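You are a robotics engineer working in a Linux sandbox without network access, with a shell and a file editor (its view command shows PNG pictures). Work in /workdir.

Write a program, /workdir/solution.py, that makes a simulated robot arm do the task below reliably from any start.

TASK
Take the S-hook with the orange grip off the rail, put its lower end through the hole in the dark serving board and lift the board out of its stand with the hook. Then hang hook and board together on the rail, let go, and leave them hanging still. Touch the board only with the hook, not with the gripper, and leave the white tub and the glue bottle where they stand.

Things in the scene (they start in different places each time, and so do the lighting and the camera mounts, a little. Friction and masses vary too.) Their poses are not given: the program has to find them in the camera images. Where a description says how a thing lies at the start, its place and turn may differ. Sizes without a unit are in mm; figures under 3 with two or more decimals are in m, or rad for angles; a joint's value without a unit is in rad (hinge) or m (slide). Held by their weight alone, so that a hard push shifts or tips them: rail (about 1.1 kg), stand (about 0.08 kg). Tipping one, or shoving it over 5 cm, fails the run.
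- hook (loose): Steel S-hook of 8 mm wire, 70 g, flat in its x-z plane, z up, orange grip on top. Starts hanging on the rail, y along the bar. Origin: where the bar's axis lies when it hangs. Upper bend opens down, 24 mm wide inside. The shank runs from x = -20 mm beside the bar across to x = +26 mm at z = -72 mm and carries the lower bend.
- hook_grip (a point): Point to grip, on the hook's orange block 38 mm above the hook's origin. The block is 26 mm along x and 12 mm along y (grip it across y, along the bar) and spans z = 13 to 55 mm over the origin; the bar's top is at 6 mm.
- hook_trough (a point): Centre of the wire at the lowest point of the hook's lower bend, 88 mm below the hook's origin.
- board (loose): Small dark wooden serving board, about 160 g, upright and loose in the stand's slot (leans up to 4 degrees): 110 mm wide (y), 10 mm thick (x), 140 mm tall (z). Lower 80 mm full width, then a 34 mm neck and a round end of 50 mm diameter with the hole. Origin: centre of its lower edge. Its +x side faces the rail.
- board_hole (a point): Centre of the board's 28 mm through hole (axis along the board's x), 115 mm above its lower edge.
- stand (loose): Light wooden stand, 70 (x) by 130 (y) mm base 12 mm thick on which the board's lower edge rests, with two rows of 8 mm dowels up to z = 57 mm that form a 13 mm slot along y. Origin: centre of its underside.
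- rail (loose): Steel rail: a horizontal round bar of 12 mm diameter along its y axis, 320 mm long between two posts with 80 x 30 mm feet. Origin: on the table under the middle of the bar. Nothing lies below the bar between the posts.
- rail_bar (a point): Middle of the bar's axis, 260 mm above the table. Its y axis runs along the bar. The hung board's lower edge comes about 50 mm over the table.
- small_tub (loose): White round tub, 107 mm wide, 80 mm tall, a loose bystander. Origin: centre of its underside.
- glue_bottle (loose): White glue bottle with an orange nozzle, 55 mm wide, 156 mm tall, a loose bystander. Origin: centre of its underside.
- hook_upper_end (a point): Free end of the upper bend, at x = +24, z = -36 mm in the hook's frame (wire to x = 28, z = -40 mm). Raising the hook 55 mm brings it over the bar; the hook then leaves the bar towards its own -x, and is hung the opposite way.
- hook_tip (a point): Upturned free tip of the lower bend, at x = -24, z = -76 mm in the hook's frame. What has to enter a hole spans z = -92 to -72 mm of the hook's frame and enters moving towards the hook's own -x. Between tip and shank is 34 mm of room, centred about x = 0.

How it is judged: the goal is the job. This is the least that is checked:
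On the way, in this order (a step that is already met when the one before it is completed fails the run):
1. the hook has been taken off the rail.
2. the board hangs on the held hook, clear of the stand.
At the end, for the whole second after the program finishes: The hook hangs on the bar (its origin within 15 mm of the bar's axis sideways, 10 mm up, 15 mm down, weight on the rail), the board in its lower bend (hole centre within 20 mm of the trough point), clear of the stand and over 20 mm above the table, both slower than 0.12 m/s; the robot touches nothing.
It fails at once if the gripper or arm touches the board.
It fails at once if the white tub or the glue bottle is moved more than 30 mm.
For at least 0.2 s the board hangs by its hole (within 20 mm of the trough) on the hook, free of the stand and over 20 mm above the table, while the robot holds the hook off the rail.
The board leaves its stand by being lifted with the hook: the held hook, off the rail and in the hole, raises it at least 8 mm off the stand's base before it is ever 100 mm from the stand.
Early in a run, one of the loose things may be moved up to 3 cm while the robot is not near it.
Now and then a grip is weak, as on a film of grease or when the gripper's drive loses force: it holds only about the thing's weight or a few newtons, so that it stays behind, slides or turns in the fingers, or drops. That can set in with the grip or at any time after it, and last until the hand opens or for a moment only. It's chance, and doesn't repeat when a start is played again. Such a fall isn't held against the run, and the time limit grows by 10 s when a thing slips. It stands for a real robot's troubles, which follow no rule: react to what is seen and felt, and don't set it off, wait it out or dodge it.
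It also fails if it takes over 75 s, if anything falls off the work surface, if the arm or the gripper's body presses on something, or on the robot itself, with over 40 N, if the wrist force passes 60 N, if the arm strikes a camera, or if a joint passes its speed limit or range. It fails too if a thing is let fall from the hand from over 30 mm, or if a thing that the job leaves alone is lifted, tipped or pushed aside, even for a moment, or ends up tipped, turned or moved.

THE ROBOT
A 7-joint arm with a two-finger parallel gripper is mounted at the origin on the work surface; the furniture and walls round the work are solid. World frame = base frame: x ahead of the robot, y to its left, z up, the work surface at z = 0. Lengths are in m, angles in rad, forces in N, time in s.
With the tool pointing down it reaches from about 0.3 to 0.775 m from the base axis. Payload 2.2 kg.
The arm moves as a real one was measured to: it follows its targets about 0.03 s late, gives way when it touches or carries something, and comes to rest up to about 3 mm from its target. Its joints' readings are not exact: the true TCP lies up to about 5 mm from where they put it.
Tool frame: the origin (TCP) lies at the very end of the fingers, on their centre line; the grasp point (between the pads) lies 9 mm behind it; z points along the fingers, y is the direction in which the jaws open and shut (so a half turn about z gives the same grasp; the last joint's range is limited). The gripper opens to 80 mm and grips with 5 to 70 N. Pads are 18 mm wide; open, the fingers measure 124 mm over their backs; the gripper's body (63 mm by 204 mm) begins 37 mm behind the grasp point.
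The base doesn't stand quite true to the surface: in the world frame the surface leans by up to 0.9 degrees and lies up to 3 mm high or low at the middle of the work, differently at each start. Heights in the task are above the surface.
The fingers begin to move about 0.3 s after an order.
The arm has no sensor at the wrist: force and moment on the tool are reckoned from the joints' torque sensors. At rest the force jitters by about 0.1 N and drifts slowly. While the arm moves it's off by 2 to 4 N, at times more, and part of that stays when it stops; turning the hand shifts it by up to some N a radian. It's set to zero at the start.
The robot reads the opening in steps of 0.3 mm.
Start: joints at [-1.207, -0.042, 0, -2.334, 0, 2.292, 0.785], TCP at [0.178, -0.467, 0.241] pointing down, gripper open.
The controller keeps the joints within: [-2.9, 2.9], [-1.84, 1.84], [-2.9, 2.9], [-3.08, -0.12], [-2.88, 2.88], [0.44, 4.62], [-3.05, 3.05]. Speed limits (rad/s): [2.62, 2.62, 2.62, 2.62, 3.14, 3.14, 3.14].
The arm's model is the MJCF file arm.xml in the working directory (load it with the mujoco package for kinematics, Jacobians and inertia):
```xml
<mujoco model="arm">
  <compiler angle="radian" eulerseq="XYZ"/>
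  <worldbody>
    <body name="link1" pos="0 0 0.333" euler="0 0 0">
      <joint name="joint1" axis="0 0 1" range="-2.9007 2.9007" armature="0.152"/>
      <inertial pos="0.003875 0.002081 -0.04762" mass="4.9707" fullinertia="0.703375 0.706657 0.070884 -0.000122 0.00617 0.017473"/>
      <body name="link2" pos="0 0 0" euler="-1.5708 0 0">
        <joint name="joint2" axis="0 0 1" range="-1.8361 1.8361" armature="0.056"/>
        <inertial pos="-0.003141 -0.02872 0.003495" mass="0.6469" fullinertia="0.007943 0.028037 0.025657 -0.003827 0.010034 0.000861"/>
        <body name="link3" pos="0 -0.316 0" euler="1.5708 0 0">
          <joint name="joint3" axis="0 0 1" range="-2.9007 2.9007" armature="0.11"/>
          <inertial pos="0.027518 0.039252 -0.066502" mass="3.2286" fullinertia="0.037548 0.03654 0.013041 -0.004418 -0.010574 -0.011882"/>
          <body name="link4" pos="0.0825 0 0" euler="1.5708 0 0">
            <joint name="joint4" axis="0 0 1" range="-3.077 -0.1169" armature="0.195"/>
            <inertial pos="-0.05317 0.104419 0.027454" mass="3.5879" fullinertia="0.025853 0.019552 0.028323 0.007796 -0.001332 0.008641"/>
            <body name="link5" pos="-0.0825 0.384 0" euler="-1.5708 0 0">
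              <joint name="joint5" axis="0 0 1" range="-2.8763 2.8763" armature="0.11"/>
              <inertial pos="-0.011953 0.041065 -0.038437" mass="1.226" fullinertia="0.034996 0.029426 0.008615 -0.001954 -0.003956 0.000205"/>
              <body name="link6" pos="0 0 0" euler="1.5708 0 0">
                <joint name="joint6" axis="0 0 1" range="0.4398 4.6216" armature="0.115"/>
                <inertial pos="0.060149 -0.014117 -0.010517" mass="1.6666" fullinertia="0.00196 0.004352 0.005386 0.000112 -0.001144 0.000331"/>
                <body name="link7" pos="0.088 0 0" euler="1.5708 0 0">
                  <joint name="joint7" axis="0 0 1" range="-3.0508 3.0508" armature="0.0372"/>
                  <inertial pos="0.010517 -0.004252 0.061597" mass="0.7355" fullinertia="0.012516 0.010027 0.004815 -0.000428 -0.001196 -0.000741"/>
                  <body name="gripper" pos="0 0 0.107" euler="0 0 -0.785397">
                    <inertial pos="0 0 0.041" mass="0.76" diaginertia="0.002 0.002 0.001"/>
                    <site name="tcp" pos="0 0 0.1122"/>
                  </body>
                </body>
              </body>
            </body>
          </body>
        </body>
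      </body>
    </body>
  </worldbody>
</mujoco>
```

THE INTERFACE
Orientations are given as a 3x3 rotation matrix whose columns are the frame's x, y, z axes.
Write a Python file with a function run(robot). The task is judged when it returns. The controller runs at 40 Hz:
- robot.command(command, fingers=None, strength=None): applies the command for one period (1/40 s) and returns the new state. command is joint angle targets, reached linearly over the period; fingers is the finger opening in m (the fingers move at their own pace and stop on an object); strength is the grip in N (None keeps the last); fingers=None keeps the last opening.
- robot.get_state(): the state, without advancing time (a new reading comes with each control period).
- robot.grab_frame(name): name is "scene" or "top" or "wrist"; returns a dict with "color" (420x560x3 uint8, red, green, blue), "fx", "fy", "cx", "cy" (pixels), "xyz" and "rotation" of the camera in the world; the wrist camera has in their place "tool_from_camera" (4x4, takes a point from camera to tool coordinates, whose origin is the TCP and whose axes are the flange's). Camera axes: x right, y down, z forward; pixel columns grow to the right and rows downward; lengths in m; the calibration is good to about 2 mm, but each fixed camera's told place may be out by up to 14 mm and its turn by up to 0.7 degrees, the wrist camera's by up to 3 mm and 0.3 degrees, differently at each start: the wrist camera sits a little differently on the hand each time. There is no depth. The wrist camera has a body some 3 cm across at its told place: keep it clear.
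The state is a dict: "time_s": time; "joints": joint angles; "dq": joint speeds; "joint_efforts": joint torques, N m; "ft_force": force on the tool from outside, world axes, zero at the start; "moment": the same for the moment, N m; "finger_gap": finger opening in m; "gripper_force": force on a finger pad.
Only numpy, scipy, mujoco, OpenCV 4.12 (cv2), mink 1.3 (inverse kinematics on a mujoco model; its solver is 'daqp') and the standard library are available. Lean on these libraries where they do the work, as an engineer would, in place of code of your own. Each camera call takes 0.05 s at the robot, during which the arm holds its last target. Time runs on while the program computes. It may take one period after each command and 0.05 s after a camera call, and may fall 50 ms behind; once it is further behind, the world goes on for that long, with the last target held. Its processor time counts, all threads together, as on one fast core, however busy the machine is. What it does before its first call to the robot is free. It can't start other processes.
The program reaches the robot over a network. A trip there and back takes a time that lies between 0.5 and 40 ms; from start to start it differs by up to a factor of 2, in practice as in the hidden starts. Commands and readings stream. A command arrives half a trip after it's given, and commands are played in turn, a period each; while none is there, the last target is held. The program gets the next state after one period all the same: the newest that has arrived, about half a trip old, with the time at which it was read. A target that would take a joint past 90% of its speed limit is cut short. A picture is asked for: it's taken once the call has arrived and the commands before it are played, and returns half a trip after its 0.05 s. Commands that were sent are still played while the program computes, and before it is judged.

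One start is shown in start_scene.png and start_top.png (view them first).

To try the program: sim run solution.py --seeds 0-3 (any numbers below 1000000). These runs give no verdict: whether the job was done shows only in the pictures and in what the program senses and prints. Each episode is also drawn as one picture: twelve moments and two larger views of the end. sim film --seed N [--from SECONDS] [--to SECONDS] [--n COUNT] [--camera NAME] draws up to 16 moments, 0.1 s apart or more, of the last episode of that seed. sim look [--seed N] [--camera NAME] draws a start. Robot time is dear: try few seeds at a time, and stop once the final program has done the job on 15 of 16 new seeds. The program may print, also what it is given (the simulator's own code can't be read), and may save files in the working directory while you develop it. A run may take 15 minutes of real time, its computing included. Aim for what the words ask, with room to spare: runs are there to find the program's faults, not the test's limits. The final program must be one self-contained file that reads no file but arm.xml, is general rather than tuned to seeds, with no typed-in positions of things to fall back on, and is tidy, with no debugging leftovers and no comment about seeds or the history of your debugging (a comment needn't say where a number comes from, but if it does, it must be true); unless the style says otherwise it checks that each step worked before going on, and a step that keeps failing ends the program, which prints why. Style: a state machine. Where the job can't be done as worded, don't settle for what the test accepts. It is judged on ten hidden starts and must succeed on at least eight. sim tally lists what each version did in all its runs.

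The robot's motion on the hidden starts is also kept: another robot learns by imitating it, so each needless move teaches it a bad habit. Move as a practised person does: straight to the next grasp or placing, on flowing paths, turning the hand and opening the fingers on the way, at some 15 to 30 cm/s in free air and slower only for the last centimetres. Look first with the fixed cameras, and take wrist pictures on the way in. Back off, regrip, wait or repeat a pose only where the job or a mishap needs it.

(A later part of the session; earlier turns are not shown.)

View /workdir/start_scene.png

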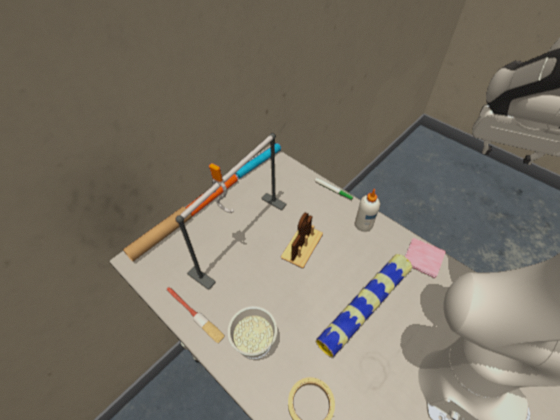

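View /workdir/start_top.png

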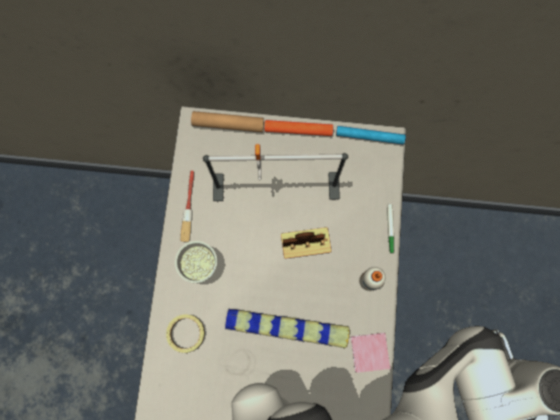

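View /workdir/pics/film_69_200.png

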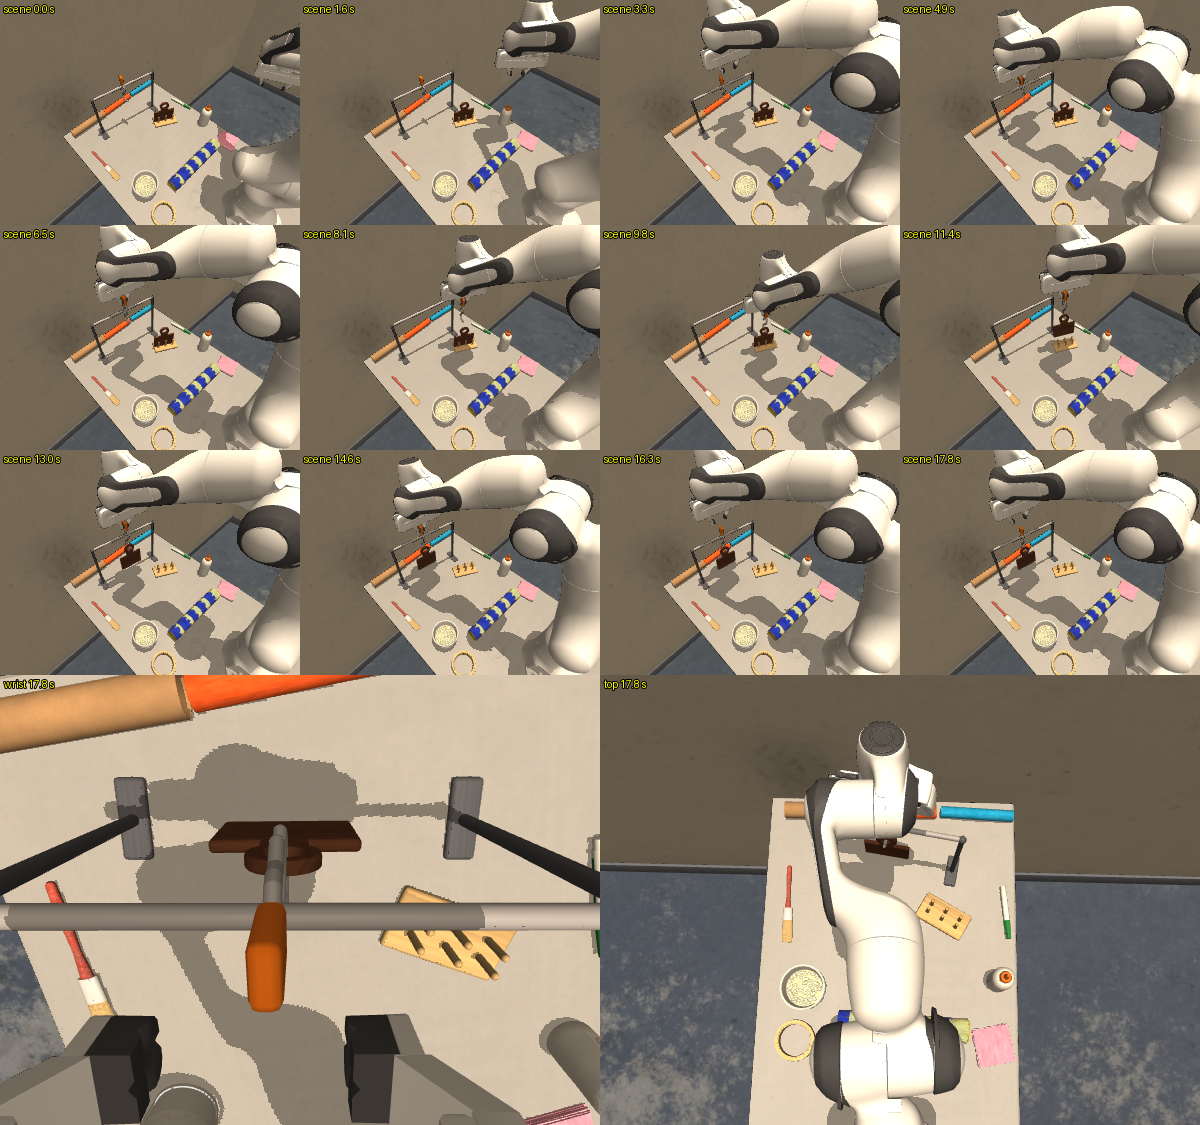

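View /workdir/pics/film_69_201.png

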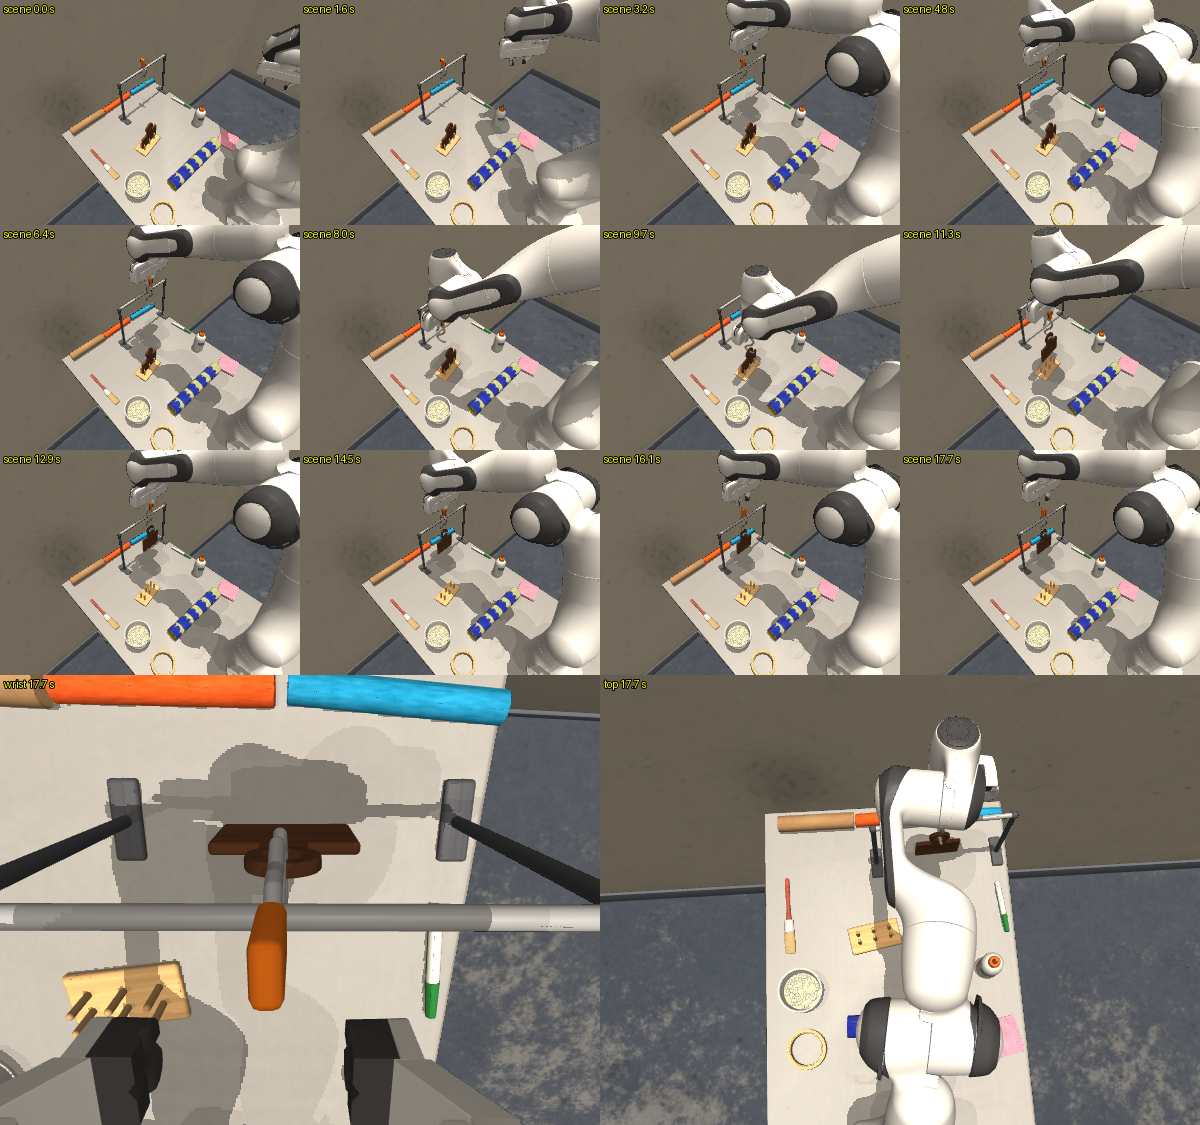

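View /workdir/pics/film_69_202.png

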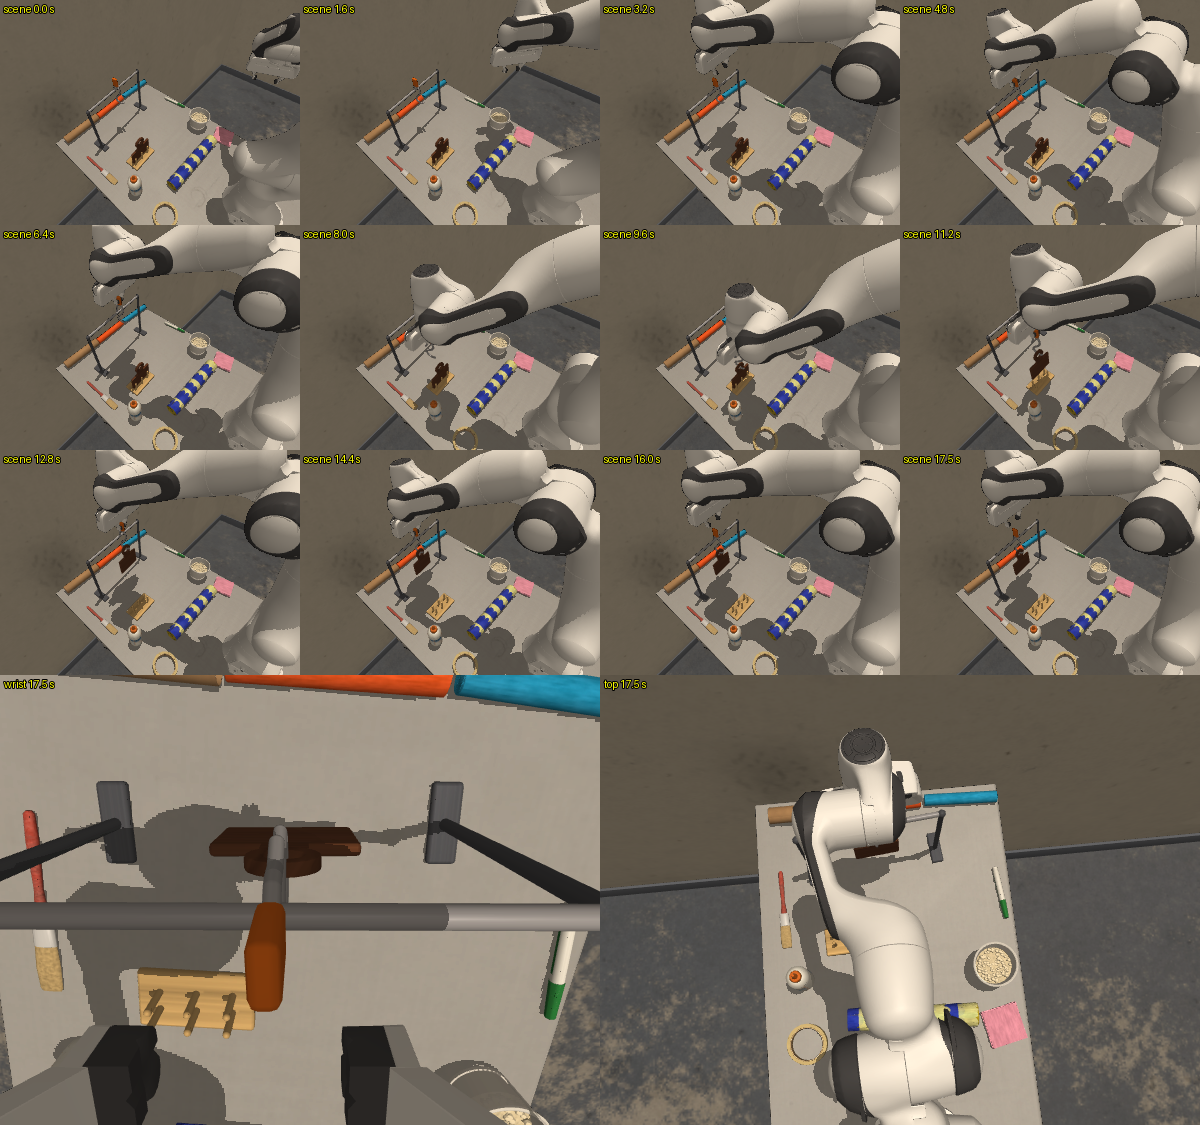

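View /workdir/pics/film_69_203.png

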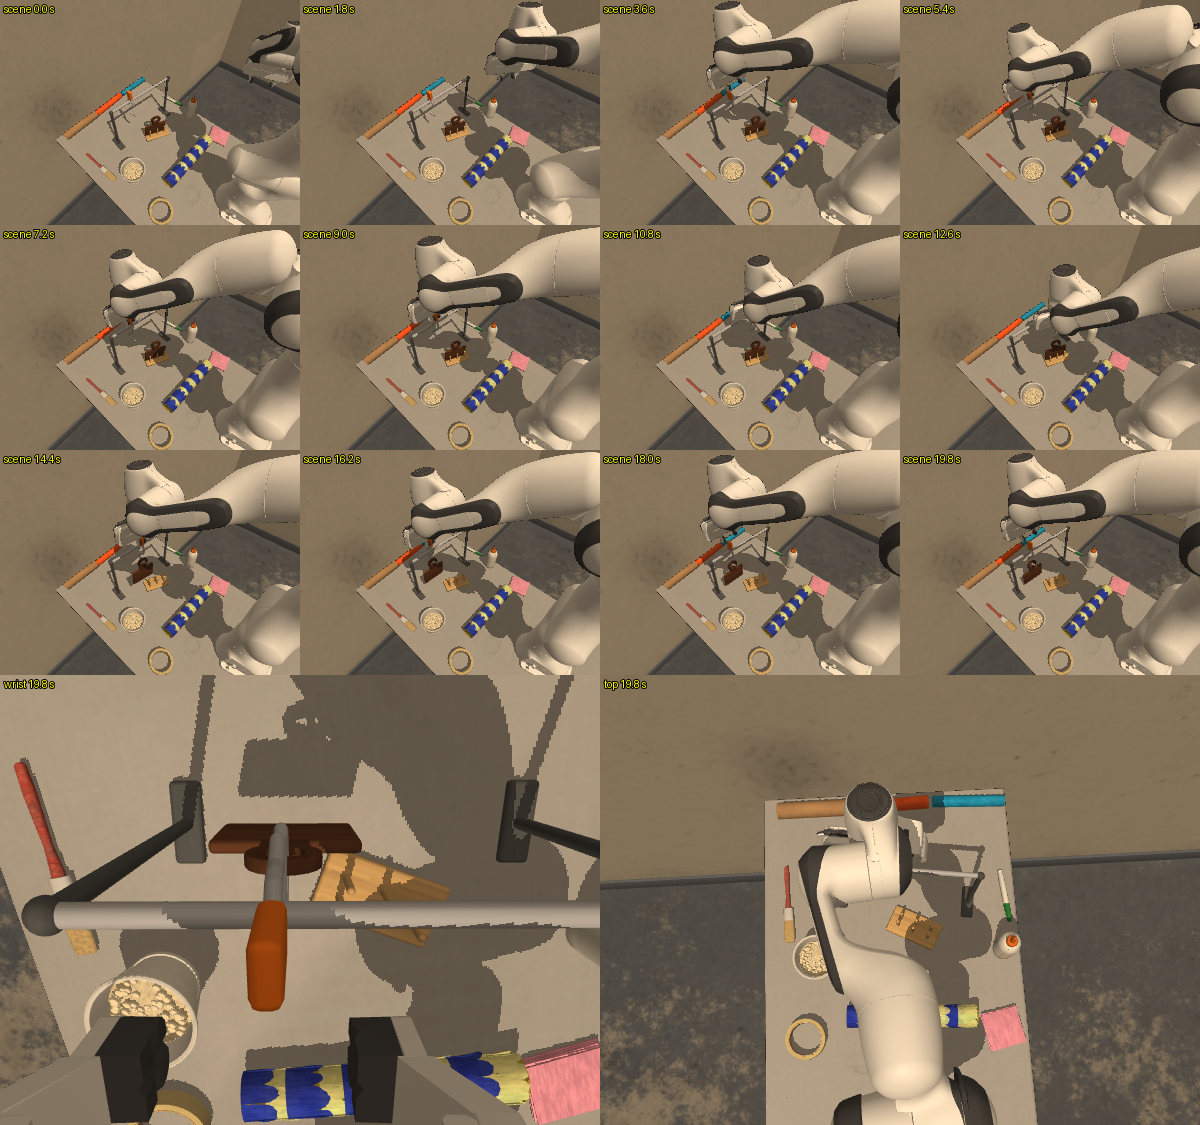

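```bash
cd /workdir && sim run solution.py --seeds 204-207
```

```text
seed 204: ran (16.72 s, 0.15 s of it while the program computed)
  peaks (forces smoothed over 0.04 s; joint_speed as a share of its limit): {'wrist_N': 3.34, 'joint_speed': 0.24}
  printed:
    15.4 s: hook and board hang still on the rail
seed 205: ran (17.26 s, 0.17 s of it while the program computed)
  peaks (forces smoothed over 0.04 s; joint_speed as a share of its limit): {'wrist_N': 3.48, 'joint_speed': 0.21}
  printed:
    16.0 s: hook and board hang still on the rail
seed 206: ran (17.47 s, 0.25 s of it while the program computed)
  peaks (forces smoothed over 0.04 s; joint_speed as a share of its limit): {'wrist_N': 3.22, 'joint_speed': 0.24}
  printed:
    16.1 s: hook and board hang still on the rail
seed 207: ran (17.02 s, 0.28 s of it while the program computed)
  peaks (forces smoothed over 0.04 s; joint_speed as a share of its limit): {'wrist_N': 2.89, 'joint_speed': 0.24}
  printed:
    15.7 s: hook and board hang still on the rail
seed 204 drawn, picture: /workdir/pics/film_73_204.png
seed 205 drawn, picture: /workdir/pics/film_73_205.png
seed 206 drawn, picture: /workdir/pics/film_73_206.png
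seed 207 drawn, picture: /workdir/pics/film_73_207.png
4 run
```

View /workdir/pics/film_73_204.png

View /workdir/pics/film_73_205.png

View /workdir/pics/film_73_206.png

View /workdir/pics/film_73_207.png

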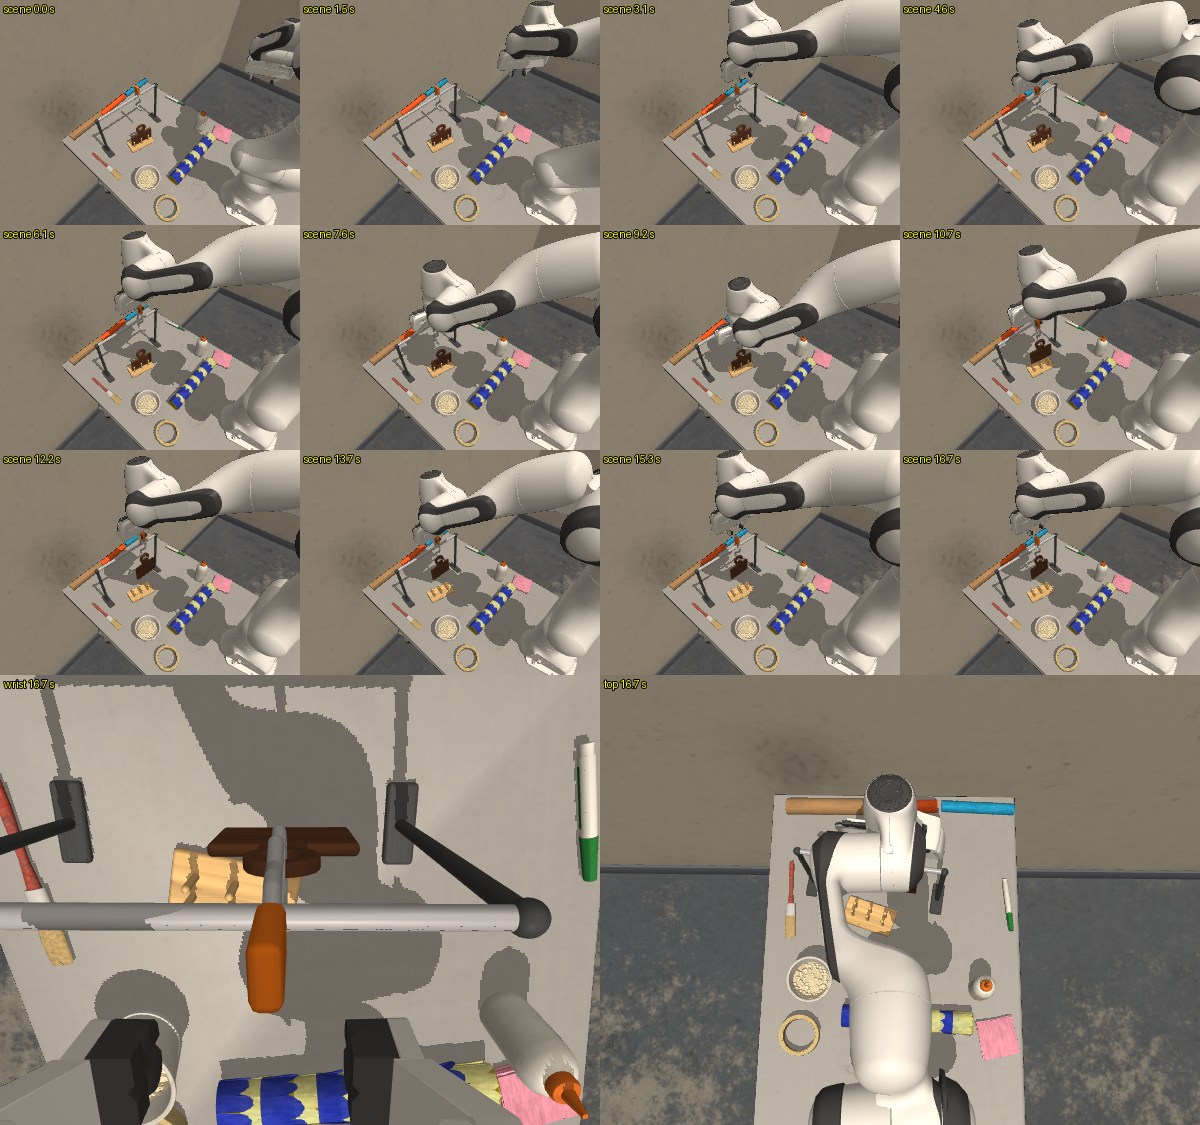

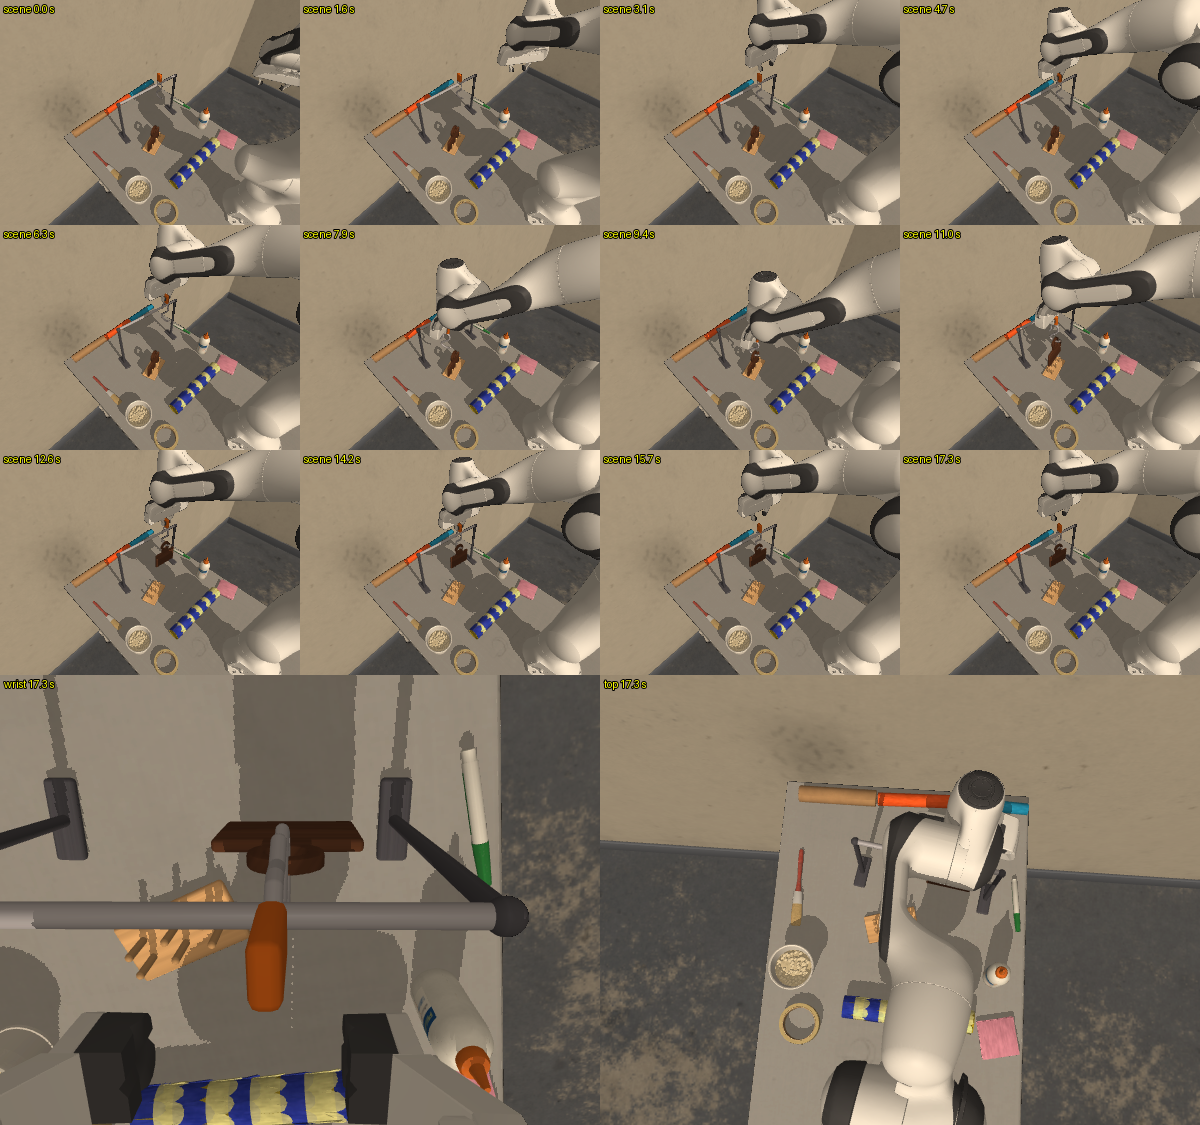

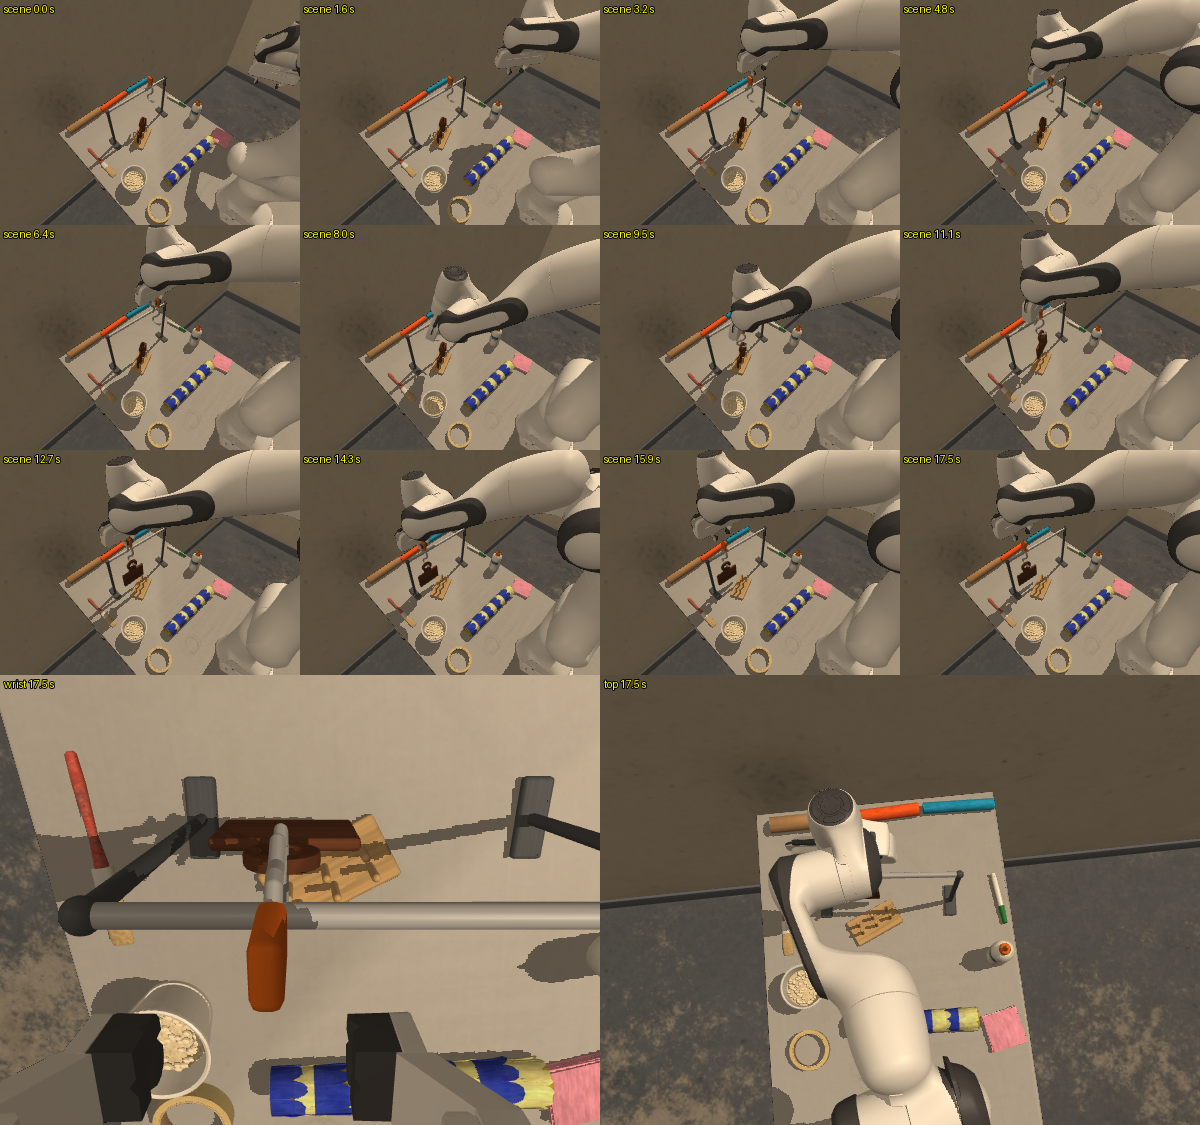

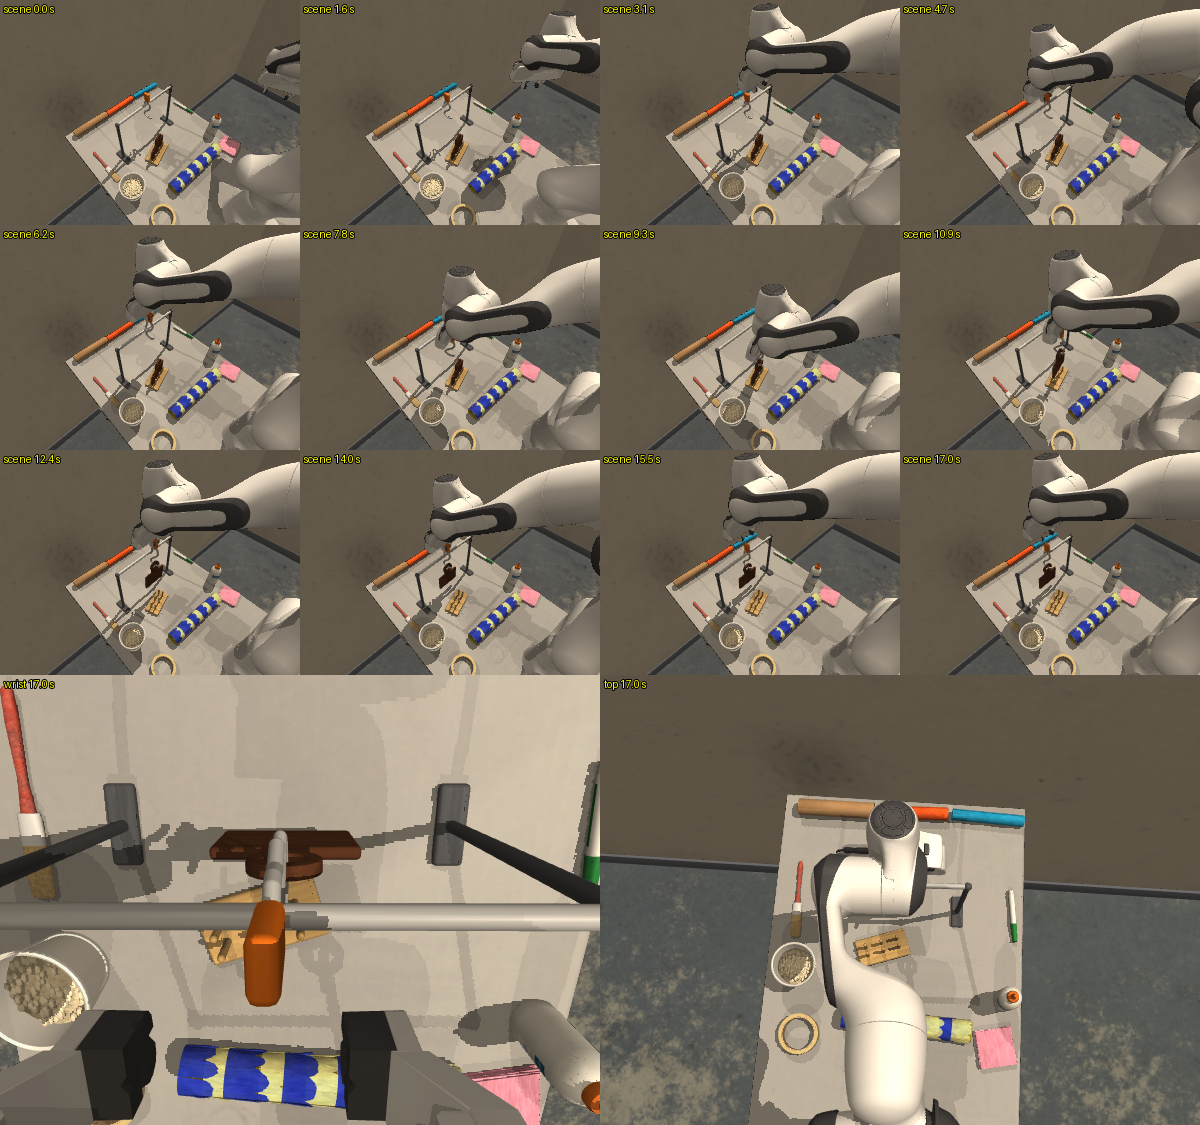

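```bash
cd /workdir && sim run solution.py --seeds 208-211
```

```text
seed 208: ran (26.34 s, 0.44 s of it while the program computed)
  peaks (forces smoothed over 0.04 s; joint_speed as a share of its limit): {'wrist_N': 3.38, 'joint_speed': 0.31}
  printed:
    8.0 s, unhook: the grip has lost its force
    25.0 s: hook and board hang still on the rail
seed 209: ran (22.39 s, 0.82 s of it while the program computed)
  peaks (forces smoothed over 0.04 s; joint_speed as a share of its limit): {'wrist_N': 3.23, 'joint_speed': 0.25}
  printed:
    3.5 s, sight_hook: the wrist camera does not find the hook on the bar
    6.5 s, unhook: the grip has lost its force
    21.1 s: hook and board hang still on the rail
seed 210: ran (17.36 s, 0.47 s of it while the program computed)
  peaks (forces smoothed over 0.04 s; joint_speed as a share of its limit): {'wrist_N': 3.39, 'joint_speed': 0.27}
  printed:
    16.1 s: hook and board hang still on the rail
seed 211: ran (18.14 s, 0.5 s of it while the program computed)
  peaks (forces smoothed over 0.04 s; joint_speed as a share of its limit): {'wrist_N': 2.53, 'joint_speed': 0.33}
  printed:
    16.8 s: hook and board hang still on the rail
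seed 208 drawn, picture: /workdir/pics/film_77_208.png
seed 209 drawn, picture: /workdir/pics/film_77_209.png
seed 210 drawn, picture: /workdir/pics/film_77_210.png
seed 211 drawn, picture: /workdir/pics/film_77_211.png
4 run
```

View /workdir/pics/film_77_208.png

View /workdir/pics/film_77_209.png

View /workdir/pics/film_77_210.png

View /workdir/pics/film_77_211.png

```bash
cd /workdir && sim film --seed 209 --from 2.8 --to 5.8 --n 6 --camera wrist; sim film --seed 209 --from 0 --to 2.5 --n 6 --camera top
```

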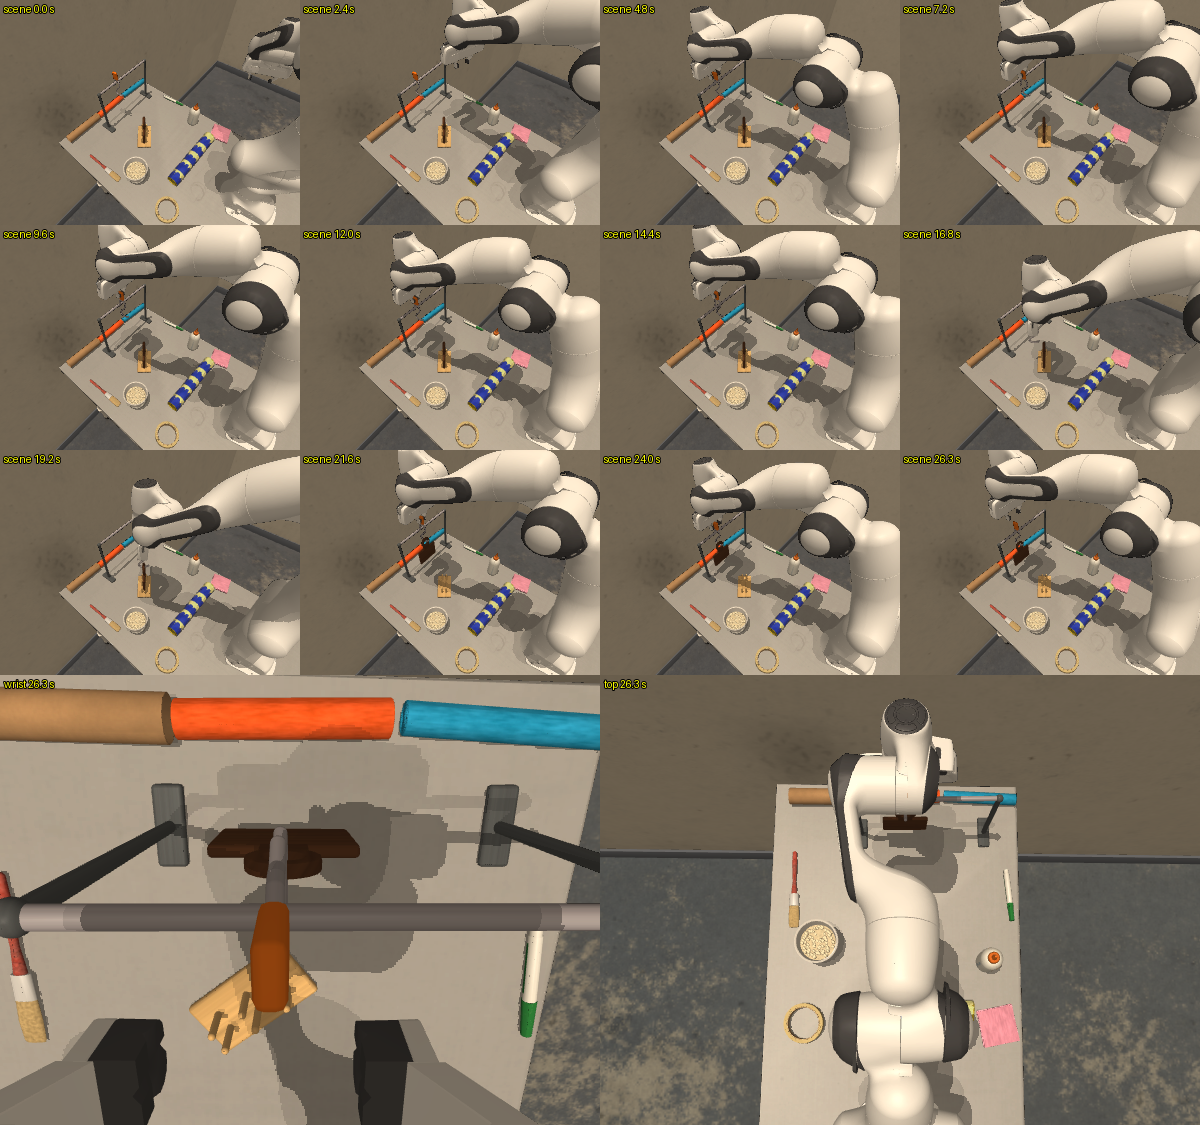

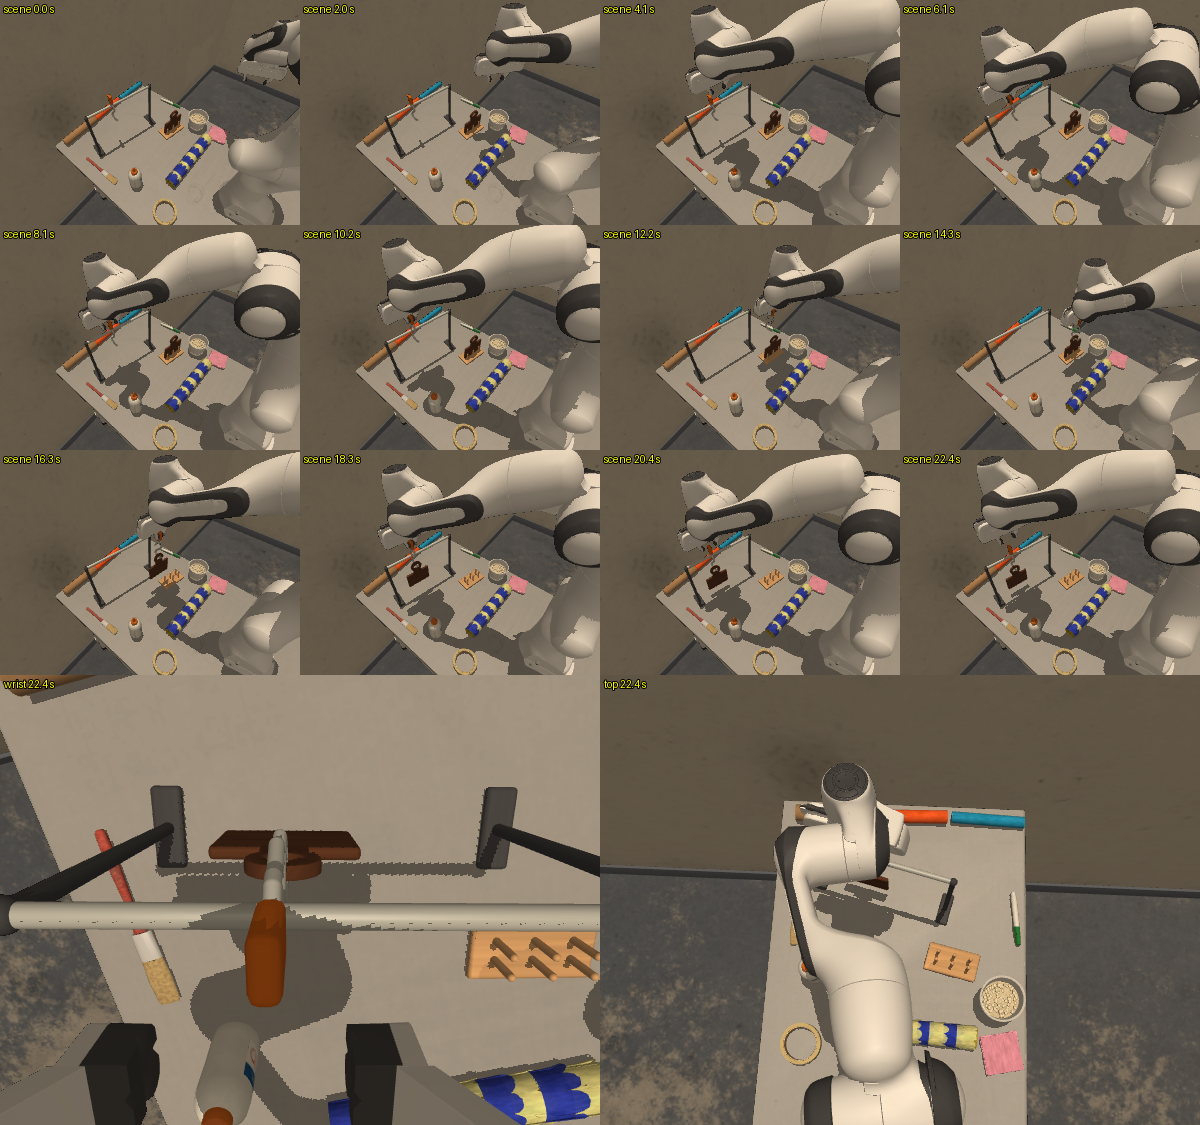

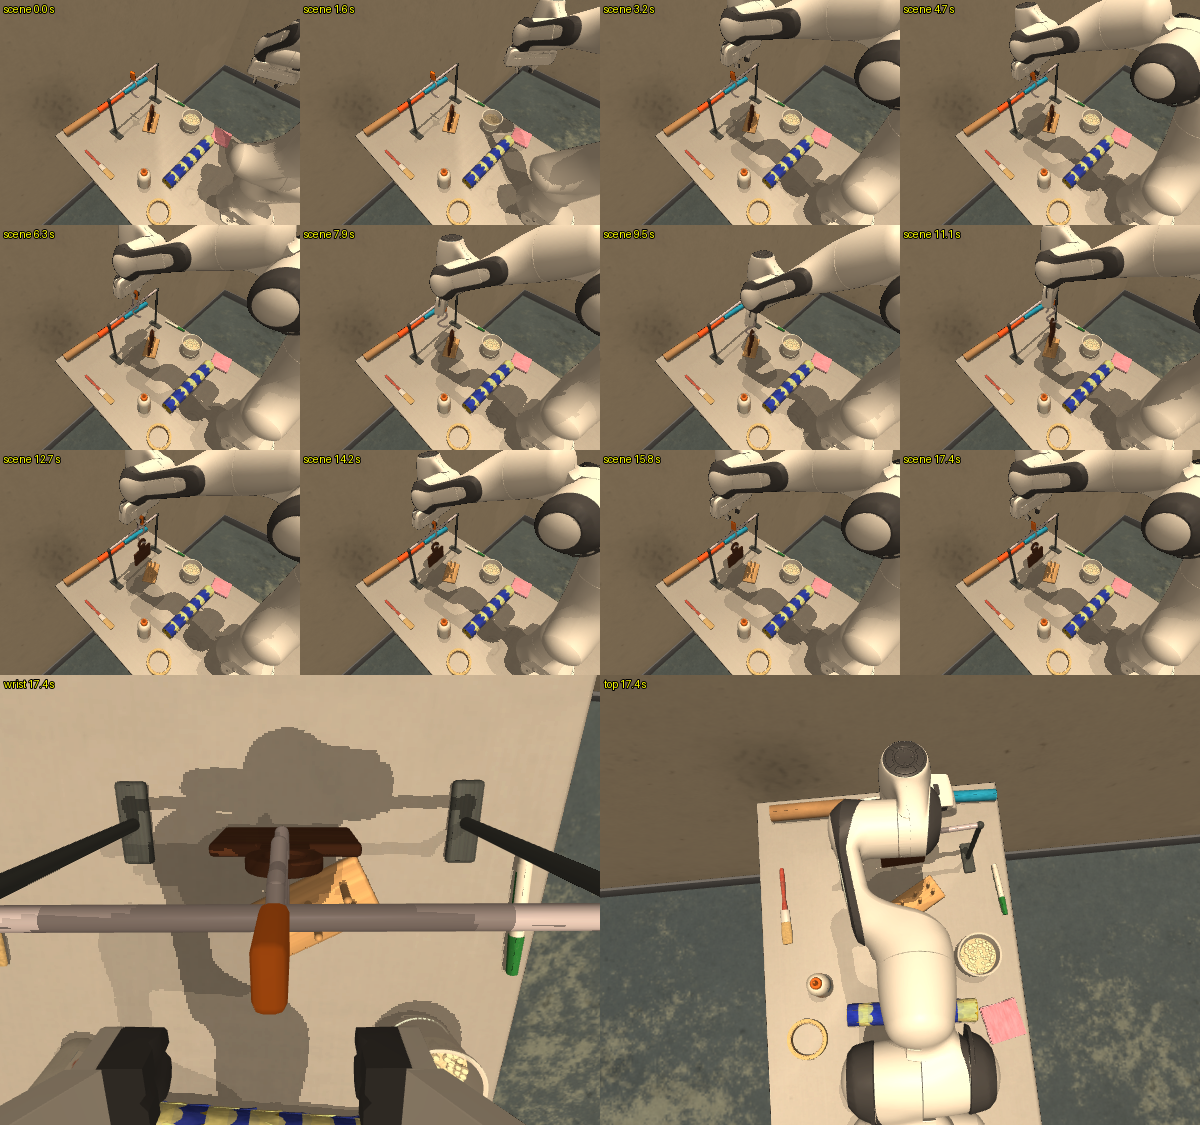

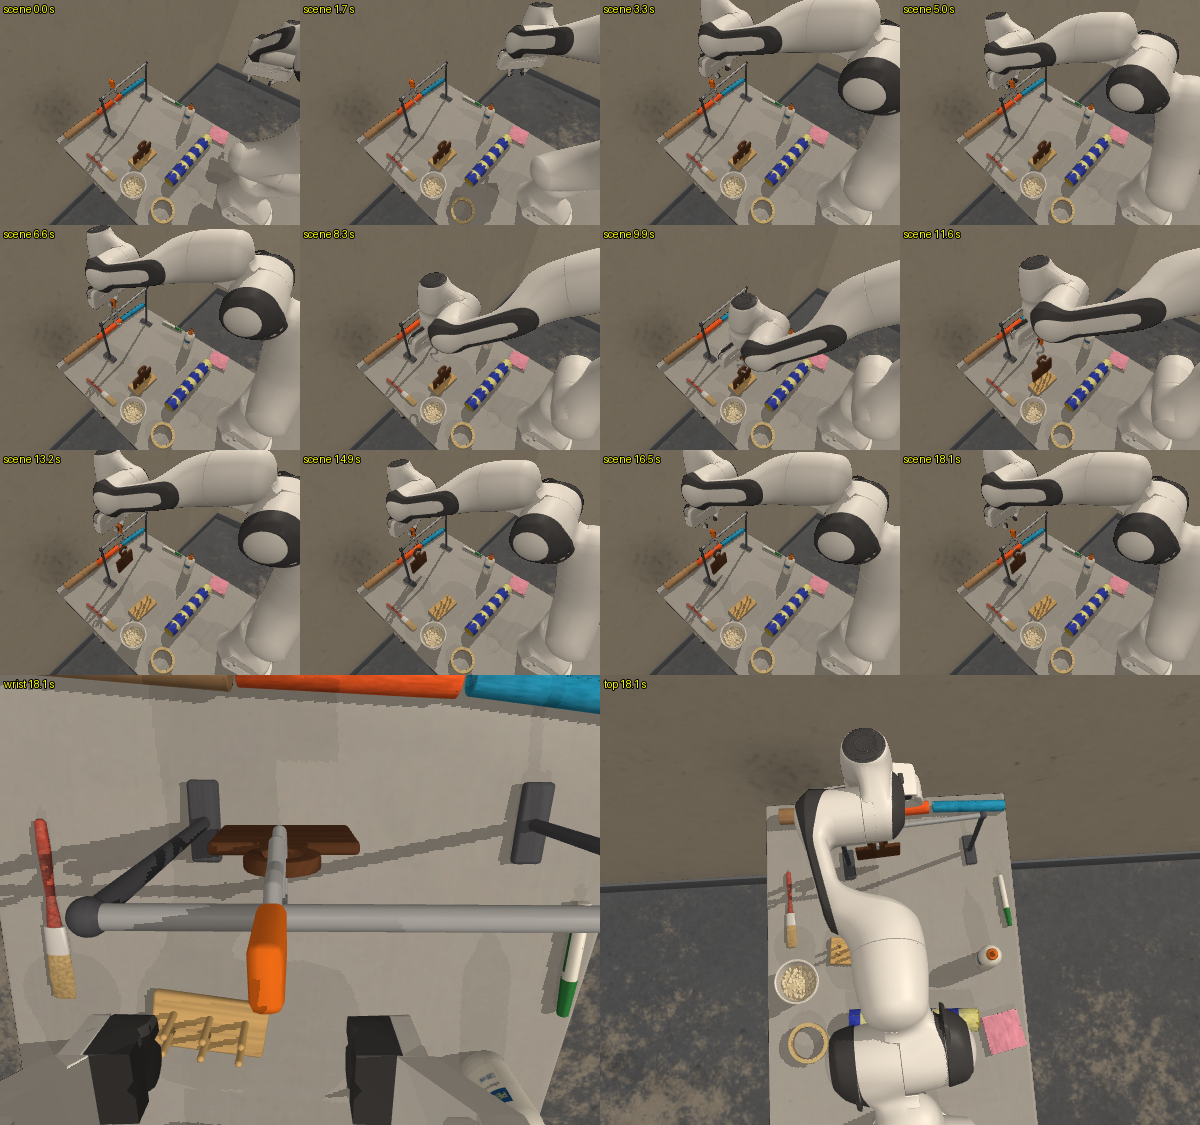

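```text
picture: /workdir/pics/part_4_209.png
picture: /workdir/pics/part_5_209.png
```

View /workdir/pics/part_4_209.png

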